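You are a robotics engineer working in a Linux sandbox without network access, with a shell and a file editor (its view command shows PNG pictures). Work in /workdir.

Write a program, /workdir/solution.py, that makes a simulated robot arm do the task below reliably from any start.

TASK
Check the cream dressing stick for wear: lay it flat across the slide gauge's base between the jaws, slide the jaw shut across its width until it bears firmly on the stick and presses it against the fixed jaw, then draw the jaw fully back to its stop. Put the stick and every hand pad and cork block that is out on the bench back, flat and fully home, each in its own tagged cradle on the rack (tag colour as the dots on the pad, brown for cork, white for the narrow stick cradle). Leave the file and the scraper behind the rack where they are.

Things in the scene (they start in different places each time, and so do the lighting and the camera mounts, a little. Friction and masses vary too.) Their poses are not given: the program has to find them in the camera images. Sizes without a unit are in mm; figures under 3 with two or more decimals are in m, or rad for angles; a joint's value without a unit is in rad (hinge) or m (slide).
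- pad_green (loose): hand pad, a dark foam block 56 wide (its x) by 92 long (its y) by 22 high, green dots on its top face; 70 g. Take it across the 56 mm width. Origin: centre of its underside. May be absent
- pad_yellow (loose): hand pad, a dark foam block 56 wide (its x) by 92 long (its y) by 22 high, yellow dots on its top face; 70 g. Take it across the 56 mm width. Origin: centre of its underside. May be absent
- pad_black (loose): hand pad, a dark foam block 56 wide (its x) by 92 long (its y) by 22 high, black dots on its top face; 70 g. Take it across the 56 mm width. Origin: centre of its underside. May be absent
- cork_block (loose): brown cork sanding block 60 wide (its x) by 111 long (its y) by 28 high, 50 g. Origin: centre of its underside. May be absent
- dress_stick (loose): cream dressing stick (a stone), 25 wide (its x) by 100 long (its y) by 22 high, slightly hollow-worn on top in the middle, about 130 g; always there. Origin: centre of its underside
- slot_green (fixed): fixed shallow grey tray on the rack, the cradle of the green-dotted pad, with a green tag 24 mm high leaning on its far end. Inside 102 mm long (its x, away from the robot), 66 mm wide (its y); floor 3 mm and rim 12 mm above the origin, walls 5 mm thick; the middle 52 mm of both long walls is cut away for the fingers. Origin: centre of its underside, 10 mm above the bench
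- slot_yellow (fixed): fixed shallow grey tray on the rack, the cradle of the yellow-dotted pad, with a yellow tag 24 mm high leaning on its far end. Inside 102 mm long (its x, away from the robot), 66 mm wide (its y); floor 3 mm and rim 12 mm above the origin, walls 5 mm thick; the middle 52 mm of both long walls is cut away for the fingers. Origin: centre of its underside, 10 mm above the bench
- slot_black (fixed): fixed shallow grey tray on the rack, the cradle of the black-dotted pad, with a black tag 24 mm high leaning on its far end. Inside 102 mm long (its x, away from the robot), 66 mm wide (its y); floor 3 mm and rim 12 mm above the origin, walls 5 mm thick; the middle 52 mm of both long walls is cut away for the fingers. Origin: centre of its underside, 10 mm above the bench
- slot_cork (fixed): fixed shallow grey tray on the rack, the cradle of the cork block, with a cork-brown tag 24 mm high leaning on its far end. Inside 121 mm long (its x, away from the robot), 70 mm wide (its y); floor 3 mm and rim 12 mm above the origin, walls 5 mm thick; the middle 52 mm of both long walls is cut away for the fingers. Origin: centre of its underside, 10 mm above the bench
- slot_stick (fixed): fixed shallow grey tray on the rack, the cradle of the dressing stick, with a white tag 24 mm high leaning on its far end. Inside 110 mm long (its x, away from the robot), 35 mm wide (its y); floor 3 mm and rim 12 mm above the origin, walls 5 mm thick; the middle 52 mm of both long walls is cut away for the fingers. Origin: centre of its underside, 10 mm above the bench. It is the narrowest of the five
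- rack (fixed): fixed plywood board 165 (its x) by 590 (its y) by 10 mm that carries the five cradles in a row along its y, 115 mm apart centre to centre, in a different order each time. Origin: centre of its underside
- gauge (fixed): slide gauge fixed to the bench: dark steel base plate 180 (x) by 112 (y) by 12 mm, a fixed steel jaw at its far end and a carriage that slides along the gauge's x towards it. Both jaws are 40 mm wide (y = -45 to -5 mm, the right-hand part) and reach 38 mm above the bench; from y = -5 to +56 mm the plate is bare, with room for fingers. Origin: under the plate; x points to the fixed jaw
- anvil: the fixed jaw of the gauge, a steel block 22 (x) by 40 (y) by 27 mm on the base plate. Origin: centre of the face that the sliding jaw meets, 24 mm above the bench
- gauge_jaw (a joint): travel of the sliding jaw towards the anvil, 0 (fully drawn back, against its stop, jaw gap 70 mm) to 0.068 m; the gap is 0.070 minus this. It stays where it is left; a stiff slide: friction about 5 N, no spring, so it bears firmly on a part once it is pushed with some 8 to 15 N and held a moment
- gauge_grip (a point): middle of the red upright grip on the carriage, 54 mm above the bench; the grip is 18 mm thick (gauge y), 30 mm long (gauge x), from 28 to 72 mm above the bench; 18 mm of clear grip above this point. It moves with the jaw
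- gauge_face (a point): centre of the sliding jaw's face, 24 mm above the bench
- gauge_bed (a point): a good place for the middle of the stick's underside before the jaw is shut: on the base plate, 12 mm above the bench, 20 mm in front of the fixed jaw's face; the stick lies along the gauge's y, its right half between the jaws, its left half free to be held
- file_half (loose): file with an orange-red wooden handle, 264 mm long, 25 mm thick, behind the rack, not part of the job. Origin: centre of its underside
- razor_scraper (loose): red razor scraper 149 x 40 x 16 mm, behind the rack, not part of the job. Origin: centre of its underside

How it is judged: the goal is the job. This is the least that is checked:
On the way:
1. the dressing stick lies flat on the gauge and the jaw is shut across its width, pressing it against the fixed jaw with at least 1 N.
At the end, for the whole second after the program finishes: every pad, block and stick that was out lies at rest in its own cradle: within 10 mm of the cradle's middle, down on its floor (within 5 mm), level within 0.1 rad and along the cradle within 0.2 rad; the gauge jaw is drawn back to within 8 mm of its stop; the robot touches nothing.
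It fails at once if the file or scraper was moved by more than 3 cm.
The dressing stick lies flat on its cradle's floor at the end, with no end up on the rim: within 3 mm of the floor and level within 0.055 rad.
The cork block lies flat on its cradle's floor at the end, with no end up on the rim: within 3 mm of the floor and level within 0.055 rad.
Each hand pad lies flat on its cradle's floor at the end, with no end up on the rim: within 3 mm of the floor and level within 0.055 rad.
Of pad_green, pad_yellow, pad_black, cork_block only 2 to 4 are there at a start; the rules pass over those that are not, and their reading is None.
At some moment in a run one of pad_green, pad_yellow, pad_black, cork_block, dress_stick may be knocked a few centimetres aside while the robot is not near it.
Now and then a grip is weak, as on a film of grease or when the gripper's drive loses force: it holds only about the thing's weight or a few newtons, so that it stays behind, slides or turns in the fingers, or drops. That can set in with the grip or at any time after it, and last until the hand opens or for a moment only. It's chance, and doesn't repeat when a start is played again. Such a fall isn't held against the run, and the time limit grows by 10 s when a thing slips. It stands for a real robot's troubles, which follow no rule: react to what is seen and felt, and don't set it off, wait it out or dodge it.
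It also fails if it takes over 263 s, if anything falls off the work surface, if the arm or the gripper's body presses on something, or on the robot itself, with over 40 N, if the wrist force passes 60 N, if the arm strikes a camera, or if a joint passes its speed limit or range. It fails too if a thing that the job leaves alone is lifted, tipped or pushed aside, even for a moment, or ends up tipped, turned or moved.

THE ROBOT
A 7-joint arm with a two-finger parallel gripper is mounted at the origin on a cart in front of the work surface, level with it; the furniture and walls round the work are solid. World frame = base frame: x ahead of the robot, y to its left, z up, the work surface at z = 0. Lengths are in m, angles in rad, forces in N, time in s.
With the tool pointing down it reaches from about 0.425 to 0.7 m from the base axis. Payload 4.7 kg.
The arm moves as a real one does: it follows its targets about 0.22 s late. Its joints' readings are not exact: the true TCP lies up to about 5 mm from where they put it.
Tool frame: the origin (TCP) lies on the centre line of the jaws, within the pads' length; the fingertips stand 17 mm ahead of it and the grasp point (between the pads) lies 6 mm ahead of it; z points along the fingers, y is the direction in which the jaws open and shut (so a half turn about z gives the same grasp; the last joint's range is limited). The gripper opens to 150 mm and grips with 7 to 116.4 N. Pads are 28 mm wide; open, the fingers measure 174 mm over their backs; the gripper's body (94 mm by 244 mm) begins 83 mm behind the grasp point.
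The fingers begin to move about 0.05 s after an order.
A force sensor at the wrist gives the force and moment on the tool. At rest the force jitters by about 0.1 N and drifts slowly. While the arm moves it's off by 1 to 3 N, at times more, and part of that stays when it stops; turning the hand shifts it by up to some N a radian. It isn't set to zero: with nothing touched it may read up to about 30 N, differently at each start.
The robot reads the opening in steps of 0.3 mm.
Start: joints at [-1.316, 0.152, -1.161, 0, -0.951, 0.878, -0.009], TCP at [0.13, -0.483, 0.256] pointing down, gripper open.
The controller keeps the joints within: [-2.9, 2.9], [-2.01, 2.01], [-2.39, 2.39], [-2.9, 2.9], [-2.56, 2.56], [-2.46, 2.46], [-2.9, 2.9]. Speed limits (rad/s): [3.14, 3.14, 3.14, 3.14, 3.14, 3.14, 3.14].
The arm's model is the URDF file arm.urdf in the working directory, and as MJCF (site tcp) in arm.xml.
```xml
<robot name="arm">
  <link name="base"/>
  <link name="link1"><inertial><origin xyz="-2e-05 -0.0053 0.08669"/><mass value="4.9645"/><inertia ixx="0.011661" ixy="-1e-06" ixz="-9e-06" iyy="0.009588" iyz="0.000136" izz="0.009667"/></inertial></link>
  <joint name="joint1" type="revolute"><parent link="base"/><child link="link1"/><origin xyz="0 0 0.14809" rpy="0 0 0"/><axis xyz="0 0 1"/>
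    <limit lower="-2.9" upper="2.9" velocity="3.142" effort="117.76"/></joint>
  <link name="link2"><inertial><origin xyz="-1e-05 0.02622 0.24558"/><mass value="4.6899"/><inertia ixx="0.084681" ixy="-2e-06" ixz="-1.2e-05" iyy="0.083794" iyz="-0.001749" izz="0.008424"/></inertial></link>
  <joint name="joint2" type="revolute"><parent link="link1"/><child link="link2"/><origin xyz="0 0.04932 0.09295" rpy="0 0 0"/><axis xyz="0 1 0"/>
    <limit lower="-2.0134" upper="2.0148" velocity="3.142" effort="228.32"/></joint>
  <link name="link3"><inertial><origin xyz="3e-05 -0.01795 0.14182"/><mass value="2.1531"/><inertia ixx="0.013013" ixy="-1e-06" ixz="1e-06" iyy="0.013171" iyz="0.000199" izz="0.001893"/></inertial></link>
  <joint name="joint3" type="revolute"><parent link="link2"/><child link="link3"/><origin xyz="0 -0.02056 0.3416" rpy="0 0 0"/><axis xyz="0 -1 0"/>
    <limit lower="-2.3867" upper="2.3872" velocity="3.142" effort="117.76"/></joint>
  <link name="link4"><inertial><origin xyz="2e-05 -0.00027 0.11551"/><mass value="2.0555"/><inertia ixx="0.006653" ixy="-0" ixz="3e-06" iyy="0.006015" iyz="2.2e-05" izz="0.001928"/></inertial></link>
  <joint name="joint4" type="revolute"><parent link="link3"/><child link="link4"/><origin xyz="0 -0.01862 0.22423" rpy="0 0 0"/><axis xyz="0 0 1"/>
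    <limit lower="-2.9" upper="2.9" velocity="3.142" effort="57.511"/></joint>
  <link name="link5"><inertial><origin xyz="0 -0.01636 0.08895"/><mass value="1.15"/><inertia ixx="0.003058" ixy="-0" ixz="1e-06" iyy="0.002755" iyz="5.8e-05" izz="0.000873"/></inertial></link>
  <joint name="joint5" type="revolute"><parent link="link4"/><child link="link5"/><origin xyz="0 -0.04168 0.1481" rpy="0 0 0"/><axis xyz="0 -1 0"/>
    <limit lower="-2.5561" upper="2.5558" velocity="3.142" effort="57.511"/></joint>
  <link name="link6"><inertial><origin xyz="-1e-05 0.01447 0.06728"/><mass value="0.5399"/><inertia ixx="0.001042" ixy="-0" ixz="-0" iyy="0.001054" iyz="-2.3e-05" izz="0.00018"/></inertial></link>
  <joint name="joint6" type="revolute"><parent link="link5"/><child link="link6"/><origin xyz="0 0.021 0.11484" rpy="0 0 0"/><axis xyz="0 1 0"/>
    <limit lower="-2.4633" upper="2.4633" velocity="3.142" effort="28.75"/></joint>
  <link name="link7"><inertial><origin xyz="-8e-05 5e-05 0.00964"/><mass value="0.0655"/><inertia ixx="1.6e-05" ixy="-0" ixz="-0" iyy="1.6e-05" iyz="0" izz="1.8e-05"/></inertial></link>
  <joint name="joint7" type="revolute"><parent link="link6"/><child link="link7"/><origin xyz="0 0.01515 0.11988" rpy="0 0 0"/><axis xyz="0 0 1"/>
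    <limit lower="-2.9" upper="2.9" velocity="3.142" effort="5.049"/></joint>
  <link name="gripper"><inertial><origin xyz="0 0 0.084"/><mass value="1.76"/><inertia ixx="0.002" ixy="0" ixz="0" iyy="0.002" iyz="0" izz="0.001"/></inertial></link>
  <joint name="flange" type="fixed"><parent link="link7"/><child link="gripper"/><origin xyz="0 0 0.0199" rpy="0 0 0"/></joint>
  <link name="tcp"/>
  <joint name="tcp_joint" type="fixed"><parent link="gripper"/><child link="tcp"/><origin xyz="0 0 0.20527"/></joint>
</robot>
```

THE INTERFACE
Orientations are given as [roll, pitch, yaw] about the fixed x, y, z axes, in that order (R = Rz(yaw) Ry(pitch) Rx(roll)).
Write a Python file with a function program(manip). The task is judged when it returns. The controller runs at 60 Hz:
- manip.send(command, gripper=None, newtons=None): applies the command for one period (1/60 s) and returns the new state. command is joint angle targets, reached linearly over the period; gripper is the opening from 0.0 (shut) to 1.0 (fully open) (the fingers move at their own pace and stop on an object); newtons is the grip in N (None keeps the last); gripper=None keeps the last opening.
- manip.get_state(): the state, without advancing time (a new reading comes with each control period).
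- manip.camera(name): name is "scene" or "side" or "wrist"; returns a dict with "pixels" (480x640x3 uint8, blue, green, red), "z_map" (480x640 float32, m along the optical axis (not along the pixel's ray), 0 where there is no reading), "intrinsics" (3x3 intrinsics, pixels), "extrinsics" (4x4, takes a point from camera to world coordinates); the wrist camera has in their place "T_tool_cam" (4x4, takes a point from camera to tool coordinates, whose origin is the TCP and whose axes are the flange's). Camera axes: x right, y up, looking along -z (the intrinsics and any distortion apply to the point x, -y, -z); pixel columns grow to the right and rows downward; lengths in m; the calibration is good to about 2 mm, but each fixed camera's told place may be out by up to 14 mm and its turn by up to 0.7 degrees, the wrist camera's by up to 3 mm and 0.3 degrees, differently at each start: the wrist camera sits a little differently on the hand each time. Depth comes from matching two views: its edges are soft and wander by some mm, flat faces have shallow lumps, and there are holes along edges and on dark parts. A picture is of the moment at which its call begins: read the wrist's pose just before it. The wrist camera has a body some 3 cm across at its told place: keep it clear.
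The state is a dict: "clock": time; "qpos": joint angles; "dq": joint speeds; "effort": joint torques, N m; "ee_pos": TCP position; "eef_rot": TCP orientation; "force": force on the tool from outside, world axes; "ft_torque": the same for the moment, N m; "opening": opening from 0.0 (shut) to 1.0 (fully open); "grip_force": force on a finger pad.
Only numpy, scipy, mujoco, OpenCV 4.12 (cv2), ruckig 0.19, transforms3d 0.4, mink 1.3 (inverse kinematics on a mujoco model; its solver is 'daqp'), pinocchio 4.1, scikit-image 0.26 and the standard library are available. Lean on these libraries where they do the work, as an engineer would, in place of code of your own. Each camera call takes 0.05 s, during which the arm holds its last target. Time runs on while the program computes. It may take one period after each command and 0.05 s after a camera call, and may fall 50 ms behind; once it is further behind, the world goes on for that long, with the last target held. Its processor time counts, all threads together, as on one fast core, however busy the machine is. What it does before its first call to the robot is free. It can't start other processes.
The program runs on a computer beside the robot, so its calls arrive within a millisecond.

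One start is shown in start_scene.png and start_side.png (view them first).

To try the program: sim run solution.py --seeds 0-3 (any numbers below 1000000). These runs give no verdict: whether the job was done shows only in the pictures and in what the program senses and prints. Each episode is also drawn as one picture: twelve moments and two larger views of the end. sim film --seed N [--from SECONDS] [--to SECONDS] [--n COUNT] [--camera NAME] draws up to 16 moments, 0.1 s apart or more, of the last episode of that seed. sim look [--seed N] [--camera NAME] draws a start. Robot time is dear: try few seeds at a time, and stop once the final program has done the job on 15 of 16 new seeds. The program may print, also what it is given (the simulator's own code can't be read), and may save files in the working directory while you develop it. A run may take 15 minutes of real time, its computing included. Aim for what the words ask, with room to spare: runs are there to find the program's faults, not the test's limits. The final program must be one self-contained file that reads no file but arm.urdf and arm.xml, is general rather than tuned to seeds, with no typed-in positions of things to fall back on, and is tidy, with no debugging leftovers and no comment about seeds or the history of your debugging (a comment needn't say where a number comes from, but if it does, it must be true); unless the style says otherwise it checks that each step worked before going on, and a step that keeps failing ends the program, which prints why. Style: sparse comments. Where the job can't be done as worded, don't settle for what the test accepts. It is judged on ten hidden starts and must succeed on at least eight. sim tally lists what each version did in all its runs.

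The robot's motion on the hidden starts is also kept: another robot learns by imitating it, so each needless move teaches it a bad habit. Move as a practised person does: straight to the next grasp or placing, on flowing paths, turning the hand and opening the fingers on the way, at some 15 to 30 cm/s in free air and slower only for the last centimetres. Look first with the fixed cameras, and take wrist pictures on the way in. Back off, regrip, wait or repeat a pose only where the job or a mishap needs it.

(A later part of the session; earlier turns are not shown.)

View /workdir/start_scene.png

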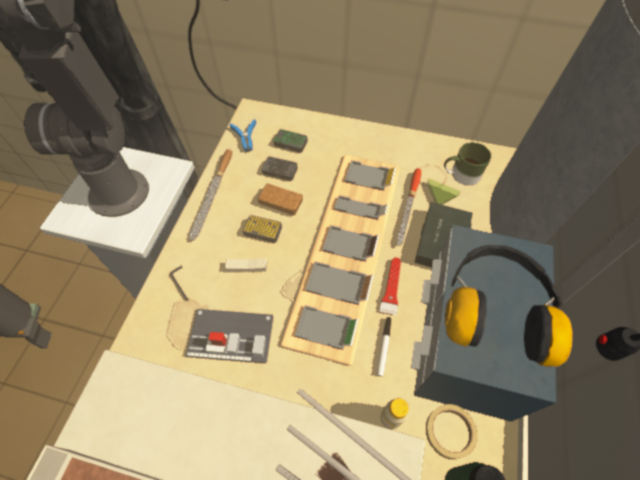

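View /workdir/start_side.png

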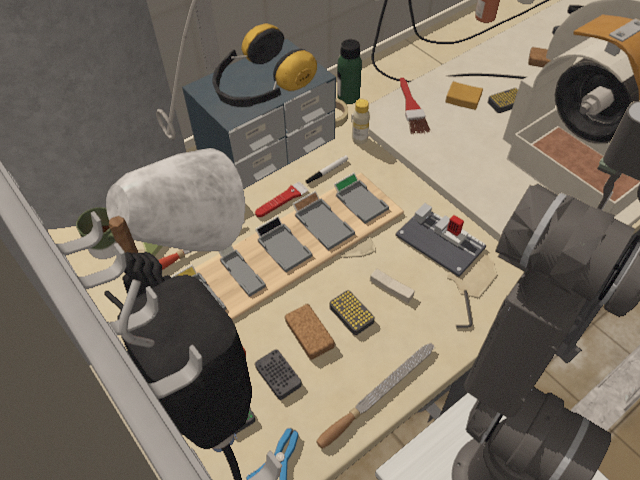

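```bash
cd /workdir; cat > dev/p1.py <<'E'
"""Gauge the dressing stick, then put it and the sanding blocks back in their cradles.

A pose is (x, y, yaw) on the bench; a loose thing's yaw is that of its long axis.
"""
from dataclasses import dataclass
from functools import lru_cache
from itertools import permutations

import cv2
import mink
import mujoco
import numpy as np
from ruckig import InputParameter, OutputParameter, Ruckig, Synchronization
from scipy.optimize import linear_sum_assignment
from scipy.spatial.transform import Rotation
from transforms3d.euler import euler2mat

cv2.setNumThreads(1)
PI = np.pi
DT = 1 / 60

# Length, width, height.
SIZE = {
    "stick": (0.100, 0.025, 0.022),
    "cork": (0.111, 0.060, 0.028),
    "green": (0.092, 0.056, 0.022),
    "yellow": (0.092, 0.056, 0.022),
    "black": (0.092, 0.056, 0.022),
}
# Boxes are (x0, x1, y0, y1, top), in the frame of the rack or of the gauge.
BOARD = (-0.0825, 0.0825, -0.295, 0.295, 0.010)
CRADLE_PITCH, CRADLE_PLAY, CRADLE_WALL, CRADLE_CUT = 0.115, 0.005, 0.005, 0.026
CRADLE_FLOOR, CRADLE_RIM = 0.013, 0.022
PLATE = (-0.090, 0.090, -0.056, 0.056, 0.012)
ANVIL = (0.062, 0.084, -0.045, -0.005, 0.038)
FULL_GAP = 0.070
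# The carriage's boxes have their x from the sliding jaw's face.
JAW = (-0.020, 0.0, -0.045, -0.005, 0.038)
GRIP = (-0.057, -0.027, -0.034, -0.016, 0.072)

STROKE, FINGERTIP, FINGER_WIDTH, FINGER_THICK, HAND_SPAN = 0.150, 0.017, 0.028, 0.012, 0.244
NEAREST, FARTHEST = 0.30, 0.82
CELL = 0.003


class Failure(Exception):
    """The job cannot go on."""


class Mishap(Exception):
    """A step went wrong and can be tried again."""


# ---------------------------------------------------------------- geometry

def rot(yaw):
    c, s = np.cos(yaw), np.sin(yaw)
    return np.array([[c, -s], [s, c]])


def shifted(pose, x=0.0, y=0.0, yaw=0.0):
    return np.array([*(pose[:2] + rot(pose[2]) @ (x, y)), pose[2] + yaw])


def local(pose, points):
    return (points[..., :2] - pose[:2]) @ rot(pose[2])


def fold(yaw, near=0.0):
    """The same axis as yaw, within a quarter turn of near."""
    return near + (yaw - near + PI / 2) % PI - PI / 2


def inside(xy, box, margin=0.0):
    x, y = xy[..., 0], xy[..., 1]
    return ((x > box[0] - margin) & (x < box[1] + margin)
            & (y > box[2] - margin) & (y < box[3] + margin))


def footprint(name):
    length, width, height = SIZE[name]
    return (-length / 2, length / 2, -width / 2, width / 2, height)


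def sides(box):
    """Edges as (axis of the normal, its sign, place, start, end, top)."""
    x0, x1, y0, y1, top = box
    return [(0, -1, x0, y0, y1, top), (0, 1, x1, y0, y1, top),
            (1, -1, y0, x0, x1, top), (1, 1, y1, x0, x1, top)]


def rim_edges(name, y):
    a, b = SIZE[name][0] / 2 + CRADLE_PLAY, SIZE[name][1] / 2 + CRADLE_PLAY
    edges = sides((-a - CRADLE_WALL, -a, y - b, y + b, CRADLE_RIM))[:2]
    edges += sides((a, a + CRADLE_WALL, y - b, y + b, CRADLE_RIM))[:1]
    for x0, x1 in ((-a, -CRADLE_CUT), (CRADLE_CUT, a)):
        for y0 in (y - b - CRADLE_WALL, y + b):
            edges += sides((x0, x1, y0, y0 + CRADLE_WALL, CRADLE_RIM))[2:]
    return edges


def fit_plane(xy, z, gates, stiffness=1e-3):
    """Robust fit of z = a x + b y + c, starting level at the median."""
    design = np.c_[xy, np.ones(len(z))]
    plane = np.array([0, 0, np.median(z)])
    for gate in gates:
        keep = abs(z - design @ plane) < gate
        rows = design[keep]
        plane = np.linalg.solve(rows.T @ rows + np.diag([stiffness, stiffness, 1e-9]),
                                rows.T @ z[keep])
    return plane


def in_reach(points):
    radius = np.hypot(points[..., 0], points[..., 1])
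    return (radius > NEAREST) & (radius < FARTHEST) & (points[..., 0] > 0.7 * abs(points[..., 1]))


# ---------------------------------------------------------------- vision

@lru_cache(maxsize=None)
def pixel_rays(fx, fy, cx, cy):
    v, u = np.mgrid[:480, :640].astype(np.float32)
    return cv2.merge([(u - cx) / fx, (cy - v) / fy, -np.ones_like(u)])


def camera_points(picture):
    rays = pixel_rays(*map(float, picture["intrinsics"][(0, 1, 0, 1), (0, 1, 2, 2)]))
    depth = picture["z_map"]
    depth = np.where(depth > 0, depth, cv2.medianBlur(depth, 5))
    return rays * cv2.merge([depth] * 3), depth > 0


def wrist_mount(picture):
    """The wrist camera's mount, corrected by where it sees the fully open fingers."""
    mount = picture["T_tool_cam"].copy()
    points, valid = camera_points(picture)
    points = cv2.transform(points, mount[:3])
    x, y, z = points[valid & (abs(points[..., 2]) < 0.02)].T
    errors = []
    for side in (1, -1):
        pad = (abs(x) < 0.008) & (abs(z) < 0.009) & (abs(side * y - STROKE / 2) < 0.01)
        if pad.sum() < 50:
            continue
        face = np.median(y[pad])
        flank = (abs(side * (y - face) - 0.008) < 0.003) & (z < 0.008)
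        if flank.sum() > 20:
            errors.append((np.median(x[flank]) + FINGER_WIDTH / 2, face - side * STROKE / 2))
    if errors:
        mount[:2, 3] -= np.mean(errors, axis=0)
    return mount


@dataclass
class Sighting:
    pose: np.ndarray
    top: float
    tilt: float = 0.0


class View:
    """A picture as world points, turned about pivot and lifted so that the bench is z = 0."""

    def __init__(self, picture, camera, pivot, bench, doubt):
        points, self.valid = camera_points(picture)
        self.pixels = picture["pixels"]
        some = points[::6, ::6][self.valid[::6, ::6]] @ camera[:3, :3].T + camera[:3, 3]
        some = some[in_reach(some) & (abs(some[:, 2] - bench) < doubt)]
        a, b, self.bench = 0.0, 0.0, bench
        if len(some) > 150:
            a, b, self.bench = fit_plane(some[:, :2] - pivot[:2], some[:, 2],
                                         np.geomspace(0.006, 0.0015 + doubt / 20, 6), 0.3)
        turn = Rotation.from_rotvec([-b, a, 0]).as_matrix()
        self.eye = pivot + turn @ (camera[:3, 3] - pivot) - (0, 0, self.bench)
        self.axes = turn @ camera[:3, :3]
        self.lens = picture["intrinsics"] @ np.diag([1, -1, -1]) @ self.axes.T
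        self.points = cv2.transform(points, np.c_[self.axes, self.eye])

    def window(self, pose, box, margin):
        """The part of the picture that shows a box and its surroundings."""
        corners = np.array([(*shifted(pose, x, y)[:2], z)
                            for x in (box[0] - margin, box[1] + margin)
                            for y in (box[2] - margin, box[3] + margin) for z in (0, box[4])])
        uvw = (corners - self.eye) @ self.lens.T
        uv = np.clip(uvw[:, :2] / np.maximum(uvw[:, 2:], 0.01), 0, (640, 480)).astype(int)
        (u0, v0), (u1, v1) = uv.min(0), uv.max(0)
        return np.s_[v0:v1, u0:u1]

    def within(self, pose, box, margin=0.0):
        """Local xy, height and colour of the points over a box's footprint."""
        window = self.window(pose, box, margin + 0.01)
        points = self.points[window]
        xy = local(pose, points)
        keep = self.valid[window] & inside(xy, box, margin)
        return xy[keep], points[..., 2][keep], self.pixels[window][keep]

    def slopes(self, uv):
        rays = np.c_[uv, np.ones(len(uv))] @ np.linalg.inv(self.lens).T
        return rays[:, :2] / -rays[:, 2:]

    def outline(self, window, level, ceiling, lean):
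        """Rays through the contour at a height, and its outward normals, away from occluders."""
        points = self.points[window]
        if min(points.shape[:2]) < 8:
            return np.zeros((0, 2)), np.zeros((0, 2))
        height = cv2.transform(points, np.array([[-lean[0], -lean[1], 1, -lean[2]]]))
        valid = self.valid[window].astype(np.float32)
        hidden = cv2.dilate(np.uint8(valid * height > ceiling), np.ones((9, 9), np.uint8))
        weight = cv2.GaussianBlur(valid, (7, 7), 1.2)
        height = cv2.GaussianBlur(height * valid, (7, 7), 1.2) / np.maximum(weight, 1e-3)
        above = np.uint8(height > level)
        border = above > cv2.erode(above, cv2.getStructuringElement(cv2.MORPH_CROSS, (3, 3)))
        v, u = np.nonzero(border & (hidden == 0) & (weight > 0.6))
        grad = np.c_[cv2.Sobel(height, -1, 1, 0)[v, u], cv2.Sobel(height, -1, 0, 1)[v, u]] / 8
        steep = np.linalg.norm(grad, axis=1, keepdims=True) + 1e-9
        out = -grad / steep
        uv = np.c_[u + window[1].start, v + window[0].start]
        uv = uv + out * np.minimum((height[v, u, None] - level) / steep, 1)
        slopes = self.slopes(uv)
        along = self.slopes(uv + out[:, ::-1] * (1, -1)) - slopes
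        along /= np.linalg.norm(along, axis=1, keepdims=True) + 1e-12
        return slopes, along[:, ::-1] * (1, -1)

    def fit(self, pose, layers, reach=0.02, free=(1, 1, 1), lean=(0, 0, 0)):
        """Fit a model's edges, given as (height of the cut, edges), to the depth contours.

        Returns the pose and the lengths of contour that support its x and its y.
        """
        parts = []
        for level, edges in layers:
            axis, sign, place, start, end, top = np.array(edges).T
            axis = axis.astype(int)
            xs = np.r_[place[axis == 0], start[axis == 1], end[axis == 1]]
            ys = np.r_[place[axis == 1], start[axis == 0], end[axis == 0]]
            window = self.window(pose, (xs.min(), xs.max(), ys.min(), ys.max(), top.max()), reach)
            slopes, normals = self.outline(window, level, top.max() + 0.007, lean)
            parts.append((level, slopes, normals, axis, sign, place, start, end, top))
        pixel = (np.linalg.norm(self.eye - (*pose[:2], 0))
                 / np.linalg.norm(np.cross(self.lens[0], self.lens[2])))
        tight = 0.002 + pixel
        for gate in (*np.geomspace(reach, tight, 4), tight):
            rows, errors = [], []
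            for level, slopes, normals, axis, sign, place, start, end, top in parts:
                eye, ray = local(pose, self.eye), slopes @ rot(pose[2])
                # A side that faces away shows its top edge; one in sight is cut at the level.
                drop = self.eye[2] - np.where(ray[:, axis] * sign > 0, top, level)
                error = eye[axis] + ray[:, axis] * drop - place
                along = eye[1 - axis] + ray[:, 1 - axis] * drop
                facing = (normals @ rot(pose[2]))[:, axis] * sign > 0.88
                cost = np.where(facing & (along > start) & (along < end), abs(error), 1)
                i = np.nonzero(cost.min(1) < gate)[0]
                j = cost[i].argmin(1)
                rows.append(np.c_[1 - axis[j], axis[j], along[i, j] * (2 * axis[j] - 1)])
                errors.append(error[i, j])
            rows, errors = np.vstack(rows) * free, np.concatenate(errors)
            step = np.linalg.solve(rows.T @ rows + np.diag([2, 2, 0.003]), rows.T @ errors)
            pose = shifted(pose, *step)
        return pose, rows[:, :2].sum(0) * pixel

    def measure(self, name, guess):
        """A loose thing near where it is expected, or None."""
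        pose, top, box = guess.pose, guess.top, footprint(name)[:4]
        for reach in (0.022, 0.006):
            xy, z, _ = self.within(pose, (*box, top), -0.004)
            face = abs(z - top) < 0.011
            if face.sum() < 120:
                return None
            a, b, top = fit_plane(xy[face], z[face], (0.008, 0.004, 0.003), 0.01)
            slope = rot(pose[2]) @ (a, b)
            pose, support = self.fit(pose, [(top - 0.007, sides((*box, top)))], reach,
                                     lean=(*slope, -slope @ pose[:2]))
        empty = np.sum(z < xy @ (a, b) + top - 0.008)
        if support[0] < 0.008 or support[1] < 0.03 or empty > 0.15 * face.sum():
            return None
        return Sighting(pose, top, np.hypot(a, b))


class Plan:
    """A view from straight above: mean height and colour in each cell of the bench."""

    def __init__(self, view):
        self.origin = np.array([NEAREST * 0.8, -FARTHEST * 0.6])
        self.shape = (int(FARTHEST * 1.2 / CELL), int((FARTHEST - self.origin[0]) / CELL))
        v, u = np.mgrid[:self.shape[0], :self.shape[1]]
        self.xy = np.dstack([u, v]) * CELL + self.origin
        window = view.window(np.zeros(3), (self.origin[0], FARTHEST, self.origin[1],
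                                           -self.origin[1], 0.09), 0)
        points = view.points[window]
        u, v = (np.int32((points[..., k] - self.origin[k]) / CELL + 0.5) for k in (0, 1))
        keep = (view.valid[window] & (abs(points[..., 2] - 0.04) < 0.05)
                & (u > 0) & (u < self.shape[1]) & (v > 0) & (v < self.shape[0]))
        cells = (v * self.shape[1] + u)[keep]

        def spread(values=None):
            total = np.bincount(cells, values, np.prod(self.shape)).reshape(self.shape)
            return cv2.GaussianBlur(total.astype(np.float32), (0, 0), 0.8)

        count = spread()
        self.seen = (count > 0.1) & in_reach(self.xy)
        count = np.maximum(count, 1e-3)
        self.height = spread(points[..., 2][keep]) / count * self.seen
        self.colour = np.dstack([spread(view.pixels[window][..., k][keep]) / count
                                 for k in range(3)])

    def find_slab(self, mask, box, yaws):
        """The pose at which a box's footprint best covers the mask, with none round it."""
        image = np.float32(mask[::2, ::2])
        half = int((np.hypot(box[1], box[3]) + 0.02) / (2 * CELL))
        v, u = np.mgrid[-half:half + 1, -half:half + 1]
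        found = []
        for yaw in yaws:
            xy = np.dstack([u, v]) * 2 * CELL @ rot(yaw)
            kernel = np.float32(2 * inside(xy, box) - 1 * inside(xy, box, 0.015))
            score = cv2.filter2D(image, -1, kernel / np.sum(kernel > 0),
                                 borderType=cv2.BORDER_CONSTANT)
            _, best, _, (col, row) = cv2.minMaxLoc(score)
            found.append((best, *self.xy[2 * row, 2 * col], yaw))
        return np.array(max(found)[1:])
E
cat > dev/t1.py <<'E'
import sys,pickle,time; sys.path.insert(0,'dev')
from p1 import *
np.set_printoptions(precision=3,suppress=True,linewidth=220)
ims=[]
for s in range(10):
  d=pickle.load(open(f'data/c{s}.pkl','rb'))
  for cam in('scene','side'):
    c=d[cam];t=time.process_time()
    v=View(c,c['extrinsics'],c['extrinsics'][:3,3],0,.035);t1=time.process_time();p=Plan(v);t2=time.process_time()
    if cam=='scene':
        r0=p.find_slab((p.height>.006)&(p.height<.05),BOARD,np.linspace(-.3,.3,13))
        g=p.colour.mean(2);m=(p.height>.006)&(g<.7*np.median(g[p.seen]))&~inside(local(r0,p.xy),BOARD)
        g0=p.find_slab(m,PLATE,np.linspace(-.7,.7,15))
    else: r0,g0=r,g
    t3=time.process_time()
    r,sr=v.fit(r0,[(.005,sides(BOARD))],.03);g,sg=v.fit(g0,[(.006,sides(PLATE))],.03)
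    print(s,cam,r,sr,g,sg,np.diff([t,t1,t2,t3,time.process_time()]))
    grey=np.median(np.vstack([v.within(r,(-.03,.03,y-.01,y+.01,.013))[2] for y in np.arange(-2,3)*.115]),0)
    def f(c):
        c=np.log((c+5.)/(grey+5));return np.array([c.mean(),c[2]-c[1],c[1]-c[0]]).round(2)
    o=[]
    for y in np.arange(-2,3)*.115:
        xy,z,col=v.within(r,(.05,.09,y-.014,y+.014,.045));k=(z>.025)&(z<.05)
        o.append(f'{k.sum()} {f(np.median(col[k],0))}' if k.sum()>3 else '-')
    print('   tags',grey,*o)
    m=np.uint8((p.height>.013)&~inside(local(r,p.xy),BOARD,.01)&~inside(local(g,p.xy),PLATE,.01)&(p.xy[...,0]<.6)&(abs(p.xy[...,1])<.38))
    n,L,st,ce=cv2.connectedComponentsWithStats(cv2.erode(m,np.ones((3,3))))
    print('   objs',*[f'{st[i,4]} {np.median(p.height[L==i]):.3f} {f(np.median(p.colour[L==i],0))}' for i in range(1,n) if st[i,4]>40])
    if cam=='scene':
        w=v.window(r,(.04,.1,-.29,.29,.04),0);ims.append(cv2.resize(v.pixels[w],(250,800),interpolation=0))
cv2.imwrite('data/w.png',np.hstack(ims))
log,pics=pickle.load(open('data/probe.pkl','rb'));M=wrist_mount(pickle.load(open('data/c0.pkl','rb'))['wrist'])
for n,s,c in pics:
    t=time.process_time()
    T=np.eye(4);T[:3,:3]=euler2mat(*s['eef_rot']);T[:3,3]=s['ee_pos'];v=View(c,T@M,s['ee_pos'],-.002,.005);print(n,round(v.bench,4),round(time.process_time()-t,3))
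    np.set_printoptions(precision=4)
    g,sg=v.fit(np.array([.44,-.3,.05]),[(.006,sides(PLATE))])
    if sg.min()>.02:
        print('  gauge',g,sg)
        for nm,b,l,x in(('anvil',ANVIL,.025,0),('jaw',JAW,.033,.02),('grip',GRIP,.055,.02)):
            a,sa=v.fit(shifted(g,x),[(l,sides(b))],.012,(1,1,0));print('   ',nm,local(g,a),sa,[local(g,v.fit(a,[(l,sides(b)[k:k+1]+sides(b)[2:])],.008,(1,0,0))[0])[0].round(4) for k in(0,1)],np.median(v.within(a,b,-.004)[1]))
    order=['black','green','yellow','stick','cork'];r0=np.array([.65,-.012,-.055])
    if n in('near','over','g90','g270'):
        print('  board',*v.fit(r0,[(.005,sides(BOARD))]));t=time.process_time()
        print('  rims',*v.fit(r0,[(.0175,sum((rim_edges(o,(i-2)*.115) for i,o in enumerate(order)),[]))]),time.process_time()-t)
        for i,o in enumerate(order):
            a,sa=v.fit(shifted(r0,0,(i-2)*.115),[(.0175,rim_edges(o,0))])
            if sa.min()>.01:print('    ',o,a,sa)
    for nm,ps in(('stick',(.41,.29,.16)),('cork',(.405,.195,-.07)),('yellow',(.41,.09,.08)),('black',(.42,-.13,0))):
        t=time.process_time();m=v.measure(nm,Sighting(np.array(ps),SIZE[nm][2]))
        if m:print('  ',nm,m.pose,round(m.top,4),round(m.tilt,3),round(time.process_time()-t,3))
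E
OMP_NUM_THREADS=1 OPENBLAS_NUM_THREADS=1 python3 dev/t1.py 2>&1 | grep -v -i warn
```

View /workdir/data/w.png

```text
  return _methods._mean(a, axis=axis, dtype=dtype,
  ret = ret.dtype.type(ret / rcount)
0 scene [ 0.644 -0.01  -0.017] [0.231 0.01 ] [ 0.427 -0.299  0.075] [0.092 0.063] [0.116 0.011 0.247 0.007]
   tags [133. 144. 150.] - - 7 [0.25 0.05 0.37] 12 [0.32 0.01 0.08] 22 [-0.07  0.22  0.28]
   objs 414 0.018 [-0.39  0.04  0.08] 492 0.021 [-0.19  0.11  0.58] 802 0.029 [-0.13  0.28  0.43] 224 0.021 [-0.02 -0.3  -0.2 ] 211 0.020 [0.38 0.02 0.13]
0 side [ 0.652  0.004 -0.111] [0.093 0.023] [ 0.425 -0.304  0.059] [0.033 0.136] [0.115 0.009 0.    0.005]
   tags [123. 127. 128.] - - - - 4 [-0.39  0.8   0.27]
   objs 268 0.019 [-0.48  0.03  0.  ] 433 0.020 [-0.11  0.11  0.43] 647 0.027 [-0.06  0.26  0.32] 125 0.018 [ 0.   -0.47 -0.18]
1 scene [0.662 0.011 0.048] [0.375 0.226] [ 0.445 -0.335  0.179] [0.106 0.175] [0.034 0.008 0.25  0.005]
   tags [116. 131. 137.] 89 [-0.06  0.31  0.44] 80 [-0.08  0.17  1.38] 67 [-0.41 -0.    0.1 ] 62 [-0.38 -0.63  0.51] 38 [0.41 0.05 0.07]
   objs 460 0.022 [-0.44 -0.29  0.28] 515 0.022 [-0.52  0.04  0.02] 51 0.021 [-0.18  0.34  0.43] 275 0.021 [0.45 0.04 0.18]
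1 side [0.66  0.011 0.042] [0.308 0.009] [ 0.437 -0.335  0.112] [0.034 0.085] [0.006 0.009 0.    0.005]
   tags [130. 136. 142.] 111 [0.01 0.19 0.29] 97 [0.11 0.1  0.67] 76 [-1.36 -0.01 -0.1 ] - 16 [0.35 0.03 0.05]
   objs 472 0.022 [-0.39 -0.24  0.23] 434 0.022 [-0.53  0.03  0.03] 64 0.021 [-0.16  0.25  0.29] 210 0.020 [-0.01 -0.44 -0.14]
2 scene [0.655 0.013 0.017] [0.159 0.061] [0.426 0.258 0.7  ] [0. 0.] [0.006 0.007 0.281 0.007]
   tags [161. 176. 185.] - - - 32 [-0.11 -0.17  0.14] 32 [0.   0.08 0.09]
   objs 73 0.025 [ 0.1   0.   -0.01] 241 0.031 [-0.4   0.71 -0.01] 522 0.021 [-0.39  0.33  0.51] 286 0.015 [-0.81  0.01 -0.01] 97 0.016 [0.2  0.02 0.11] 154 0.019 [-0.27 -0.41 -0.24] 66 0.017 [-0.5  -0.13  0.27]
2 side [ 0.661  0.005 -0.036] [0.313 0.069] [0.426 0.258 0.7  ] [0. 0.] [0.018 0.008 0.    0.005]
   tags [130. 135. 139.] 49 [0.34 0.04 0.02] 65 [-1.41  0.   -0.1 ] 96 [0.11 0.1  0.67] - 112 [0.01 0.2  0.27]
   objs 191 0.026 [0.26 0.   0.01] 807 0.017 [-0.24  0.21 -0.05] 116 0.015 [-0.32 -0.02 -0.05] 704 0.027 [-0.07  0.24  0.32] 465 0.021 [-0.48  0.02 -0.  ] 166 0.019 [0.37 0.03 0.07] 93 0.023 [-0.16  0.23  0.27] 111 0.019 [ 0.04 -0.33 -0.14]
3 scene [ 0.638 -0.278 -0.05 ] [0.195 0.032] [ 0.416 -0.325 -0.181] [0.05  0.196] [0.005 0.007 0.247 0.005]
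   tags [155. 162. 170.] 281 [0.27 0.   0.14] 5 [0.15 0.05 0.3 ] 37 [0.07 0.1  0.25] 9 [0.   0.06 0.11] 10 [-0.09 -0.02  0.09]
   objs 424 0.020 [-0.68 -0.34  0.28] 478 0.018 [-0.37  0.31  0.53]
3 side [ 0.652 -0.265  0.013] [0.1 0. ] [ 0.424 -0.31  -0.235] [0.084 0.091] [0.005 0.008 0.    0.005]
   tags [131. 133. 140.] 154 [-0.41  0.17  0.15] - 80 [0.12 0.08 0.4 ] 48 [-0.13  0.23  0.29] 85 [ 0.07 -0.01  0.15]
   objs 484 0.023 [-0.47 -0.27  0.23] 162 0.020 [0.31 0.02 0.09] 76 0.016 [0.14 0.1  0.23] 67 0.026 [-0.18  0.22  0.29] 705 0.028 [-0.14  0.23  0.34] 49 0.018 [-0.14  0.05  0.09] 105 0.018 [-0.08 -0.55 -0.19] 54 0.038 [0.3  0.04 0.18]
4 scene [ 0.654 -0.004 -0.046] [0.344 0.11 ] [ 0.437 -0.306 -0.093] [0.106 0.154] [0.048 0.008 0.251 0.006]
   tags [134. 145. 153.] 99 [ 0.36 -0.03  0.1 ] 84 [0.11 0.09 0.63] 65 [-0.13  0.22  0.33] 59 [-0.45 -0.01  0.07] 41 [ 0.05 -0.24  0.21]
   objs 220 0.021 [ 0.4  -0.08  0.11] 749 0.030 [-0.08  0.29  0.49] 455 0.021 [-0.37 -0.23  0.28] 497 0.023 [-0.19  0.06  0.62] 522 0.022 [-0.43 -0.01  0.09]
4 side [ 0.639  0.011 -0.041] [0.239 0.031] [ 0.415 -0.309 -0.184] [0.08  0.089] [0.006 0.01  0.    0.006]
   tags [124. 130. 134.] 7 [ 0.38 -0.06  0.03] 30 [0.11 0.04 0.62] 39 [-0.05  0.2   0.27] - 47 [-0.29 -0.64  0.49]
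   objs 151 0.018 [ 0.35 -0.05  0.08] 669 0.027 [-0.02  0.22  0.31] 498 0.022 [-0.25 -0.18  0.22] 441 0.021 [-0.1   0.04  0.4 ] 136 0.020 [ 0.12 -0.25 -0.09]
5 scene [ 0.66   0.011 -0.027] [0.352 0.181] [ 0.445 -0.308  0.08 ] [0.089 0.176] [0.006 0.008 0.257 0.005]
   tags [139. 158. 168.] 138 [0.05 0.22 0.19] 76 [-0.07  0.08  1.01] 81 [-0.5  -0.08 -0.04] 42 [-0.04 -0.39  0.2 ] 36 [ 0.27 -0.01  0.03]
   objs 238 0.023 [ 0.36 -0.09  0.05] 507 0.023 [-0.58  0.03 -0.01] 49 0.026 [-0.22  0.31  0.42] 557 0.023 [-0.5  -0.3   0.25]
5 side [ 0.651  0.015 -0.03 ] [0.278 0.03 ] [ 0.443 -0.308  0.161] [0.083 0.109] [0.005 0.009 0.    0.005]
   tags [132. 142. 151.] 70 [0.04 0.18 0.26] 114 [0.04 0.03 0.67] 100 [-1.38  0.02 -0.07] - 126 [ 0.3  -0.03  0.01]
   objs 173 0.020 [ 0.32 -0.08  0.06] 460 0.021 [-0.52  0.03  0.  ] 46 0.025 [-0.13  0.15  0.21] 52 0.020 [-0.06 -0.55 -0.15]
6 scene [ 0.654 -0.007 -0.008] [0.365 0.136] [ 0.438 -0.315 -0.046] [0.079 0.13 ] [0.008 0.007 0.249 0.005]
   tags [153. 159. 162.] 114 [-0.01  0.16  0.68] 77 [-0.53  0.02  0.07] 61 [0.26 0.05 0.06] 68 [-0.15  0.2   0.22] 54 [-0.26 -0.37  0.36]
   objs 489 0.023 [-0.48 -0.24  0.27] 196 0.020 [ 0.33 -0.03  0.11] 521 0.023 [-0.28  0.12  0.62] 77 0.017 [-0.06 -0.4  -0.21]
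6 side [ 0.652 -0.006 -0.024] [0.297 0.054] [ 0.437 -0.31  -0.017] [0.014 0.089] [0.005 0.01  0.    0.006]
   tags [141. 139. 141.] 90 [0.02 0.07 0.75] 89 [-1.41 -0.01 -0.01] 63 [ 0.31 -0.01  0.05] 31 [-0.1   0.2   0.35] 141 [-0.38 -0.75  0.53]
   objs 399 0.021 [-0.43 -0.25  0.24] 188 0.020 [ 0.3  -0.02  0.1 ] 492 0.022 [-0.2   0.07  0.47] 60 0.023 [-0.16  0.25  0.31] 57 0.018 [ 0.07 -0.29 -0.15] 50 0.037 [ 0.29 -0.03  0.16]
7 scene [ 0.641  0.026 -0.035] [0.288 0.129] [ 0.413 -0.295 -0.004] [0.137 0.286] [0.007 0.008 0.27  0.006]
   tags [131. 147. 146.] 29 [ 0.3  -0.09  0.06] 53 [0.41 0.05 0.01] 31 [0.11 0.17 0.15] 33 [-0.12  0.03 -0.01] 21 [0.31 0.09 0.17]
   objs 467 0.022 [-0.41  0.07  0.04] 454 0.022 [-0.17  0.16  0.6 ] 161 0.018 [ 0.04 -0.37 -0.25] 192 0.020 [0.43 0.03 0.08]
7 side [ 0.659  0.023 -0.036] [0.339 0.023] [ 0.442 -0.299  0.002] [0.079 0.098] [0.006 0.011 0.    0.006]
   tags [140. 146. 146.] 95 [-0.14 -0.43  0.4 ] 106 [0.36 0.03 0.02] 112 [0.01 0.2  0.26] 125 [-1.23  0.   -0.06] 51 [0.09 0.11 0.66]
   objs 480 0.022 [-0.27  0.05  0.07] 439 0.021 [-0.12  0.1   0.4 ] 61 0.024 [-0.08  0.25  0.26] 48 0.017 [ 0.06 -0.4  -0.2 ] 99 0.020 [0.36 0.02 0.06]
8 scene [0.659 0.016 0.033] [0.368 0.17 ] [ 0.441 -0.316  0.013] [0.101 0.187] [0.015 0.008 0.253 0.005]
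   tags [155. 178. 187.] 88 [-0.32 -0.02  0.05] 68 [-0.17  0.23  0.37] 73 [ 0.18 -0.01  0.06] 63 [-0.04  0.03  0.63] 49 [-0.4  -0.56  0.48]
   objs 496 0.021 [-0.34  0.08  0.6 ] 164 0.019 [ 0.22 -0.07  0.09] 444 0.019 [-0.6   0.01  0.08] 64 0.021 [-0.31  0.3   0.38] 440 0.021 [-0.55 -0.22  0.25]
8 side [0.646 0.005 0.03 ] [0.312 0.025] [ 0.421 -0.326  0.007] [0.045 0.076] [0.006 0.009 0.    0.005]
   tags [144. 156. 161.] 67 [-0.76  0.01  0.12] 91 [-0.02  0.17  0.22] 55 [ 0.26 -0.04  0.02] - -
   objs 518 0.024 [-0.16  0.04  0.35] 196 0.019 [ 0.24 -0.04  0.06] 440 0.022 [-0.47  0.02  0.06] 41 0.018 [-0.13 -0.41 -0.2 ] 120 0.024 [-0.03 -0.37 -0.18]
9 scene [0.658 0.049 0.103] [0.228 0.005] [0.396 0.3   0.   ] [0. 0.] [0.005 0.009 0.262 0.005]
   tags [142. 161. 170.] - - - - 13 [0.03 0.08 0.25]
   objs 55 0.025 [ 0.24 -0.03 -0.06] 224 0.028 [-0.03  0.3  -0.07] 225 0.015 [-0.72  0.01 -0.06] 263 0.015 [-0.36  0.12  0.71] 359 0.017 [-0.57 -0.33  0.2 ] 176 0.019 [ 0.32 -0.03  0.05] 208 0.021 [-0.07 -0.4  -0.26]
9 side [0.648 0.024 0.041] [0.177 0.046] [0.396 0.3   0.   ] [0. 0.] [0.005 0.009 0.    0.005]
   tags [154. 163. 170.] - 23 [-0.35 -0.52  0.41] 11 [0.08 0.01 0.01] - 26 [-0.09  0.18  0.24]
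   objs 619 0.024 [-0.21  0.16  0.  ] 169 0.026 [ 0.09 -0.02 -0.01] 83 0.015 [-0.38 -0.   -0.02] 435 0.021 [-0.44  0.01  0.06] 470 0.021 [-0.19  0.05  0.35] 401 0.021 [-0.34 -0.17  0.18] 165 0.021 [ 0.24 -0.03  0.05] 138 0.019 [-0.03 -0.39 -0.16]
gauge -0.0042 0.006
  gauge [ 0.4457 -0.3036  0.0555] [0.1332 0.2538]
    anvil [-0.0006 -0.0002] [0.0892 0.0488] [np.float64(-0.0012), np.float64(0.0)] 0.042896703
    jaw [ 0.0215 -0.0003] [0.0008 0.0126] [np.float64(0.0215), np.float64(0.0217)] 0.045192074
    grip [ 0.02 -0.  ] [0. 0.] [np.float64(0.02), np.float64(0.02)] nan
   black [ 0.4291 -0.134   0.0407] 0.0238 0.001 0.01
moving -0.0036 0.006
  gauge [ 0.4488 -0.3052  0.0618] [0.0626 0.2016]
    anvil [0. 0.] [0. 0.] [np.float64(0.0), np.float64(0.0)] nan
    jaw [0.02 0.  ] [0. 0.] [np.float64(0.02), np.float64(0.02)] nan
    grip [0.02 0.  ] [0. 0.] [np.float64(0.02), np.float64(0.02)] nan
   cork [ 0.4112  0.1868 -0.0857] 0.0306 0.013 0.007
   yellow [0.4146 0.082  0.141 ] 0.0235 0.001 0.013
stick -0.0023 0.007
   cork [ 0.4139  0.1892 -0.0707] 0.0307 0.012 0.013
   yellow [0.4171 0.0826 0.1239] 0.0237 0.016 0.007
pad -0.0031 0.007
   stick [0.4171 0.2855 0.2046] 0.0225 0.004 0.009
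   cork [ 0.4114  0.1841 -0.0585] 0.0308 0.009 0.011
   yellow [0.4161 0.0811 0.1233] 0.0236 0.002 0.007
padlow -0.003 0.006
   stick [0.4173 0.2862 0.1885] 0.022 0.034 0.009
   cork [ 0.4115  0.1841 -0.0602] 0.0307 0.01 0.015
at -0.003 0.006
   cork [ 0.4115  0.1839 -0.0535] 0.0308 0.01 0.016
   yellow [0.4187 0.1042 0.059 ] 0.0245 0.03 0.012
held -0.003 0.007
   cork [ 0.4114  0.1843 -0.0615] 0.0307 0.008 0.017
   yellow [0.4192 0.0984 0.029 ] 0.0236 0.008 0.011
up -0.003 0.008
   stick [0.4174 0.2856 0.2119] 0.0225 0.009 0.008
   cork [ 0.4126  0.1847 -0.079 ] 0.0307 0.008 0.013
   yellow [0.4198 0.0961 0.0786] 0.0236 0.006 0.008
moving -0.0031 0.007
   stick [0.4174 0.2853 0.2043] 0.0226 0.009 0.009
   cork [ 0.4117  0.1848 -0.077 ] 0.0307 0.008 0.014
   yellow [0.42   0.0959 0.0826] 0.0236 0.002 0.009
near -0.0029 0.006
  board [ 0.6551 -0.0123 -0.0575] [0.3921 0.    ]
  rims [ 0.6551 -0.0128 -0.0551] [0.5614 0.7106] 0.021347832999999206
     green [ 0.6487 -0.1286 -0.0567] [0.2272 0.1735]
     yellow [ 0.6552 -0.0132 -0.0556] [0.1076 0.1666]
     stick [ 0.6614  0.1023 -0.0555] [0.1113 0.2539]
     cork [ 0.6678  0.2178 -0.0527] [0.1715 0.1789]
over -0.0034 0.006
  board [ 0.6549 -0.0123 -0.056 ] [0.3926 0.    ]
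  rims [ 0.654  -0.0128 -0.0601] [0.237  0.5121] 0.014397802999999598
     green [ 0.6471 -0.1286 -0.0567] [0.0746 0.1108]
     yellow [ 0.6533 -0.0132 -0.0752] [0.032  0.0654]
     stick [ 0.6612  0.1021 -0.0572] [0.0689 0.2396]
     cork [ 0.6675  0.2171 -0.0595] [0.0873 0.1681]
g90 -0.0039 0.007
  gauge [ 0.4458 -0.3046  0.0567] [0.0988 0.2172]
    anvil [-0.0011  0.0012] [0.0856 0.0443] [np.float64(-0.0016), np.float64(-0.0005)] 0.042741604
    jaw [0.0211 0.0005] [0.0583 0.0254] [np.float64(0.02), np.float64(0.0215)] 0.042461824
    grip [0.0234 0.0004] [0.006  0.0351] [np.float64(0.0235), np.float64(0.0232)] 0.076877125
  board [ 0.653  -0.0117 -0.0582] [0.1133 0.2594]
  rims [ 0.6525 -0.0111 -0.0557] [0.215  0.1519] 0.005333959999999749
     black [ 0.6396 -0.2408 -0.056 ] [0.1536 0.1128]
g270 -0.004 0.006
  gauge [ 0.4444 -0.3035  0.0574] [0.0799 0.113 ]
    anvil [0. 0.] [0. 0.] [np.float64(0.0), np.float64(0.0)] nan
    jaw [0.0214 0.0003] [0.0193 0.0139] [np.float64(0.0214), np.float64(0.0214)] 0.042422436
    grip [0.0248 0.0006] [0.0062 0.0046] [np.float64(0.0248), np.float64(0.0248)] nan
  board [ 0.6516 -0.0111 -0.0528] [0.1809 0.1344]
  rims [ 0.6526 -0.0103 -0.0518] [0.3154 0.2001] 0.00733025300000012
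     black [ 0.6407 -0.2403 -0.0526] [0.1605 0.112 ]
     green [ 0.6466 -0.1243 -0.0414] [0.1171 0.0636]
   black [ 0.4283 -0.1328  0.0359] 0.0239 0.001 0.01
```

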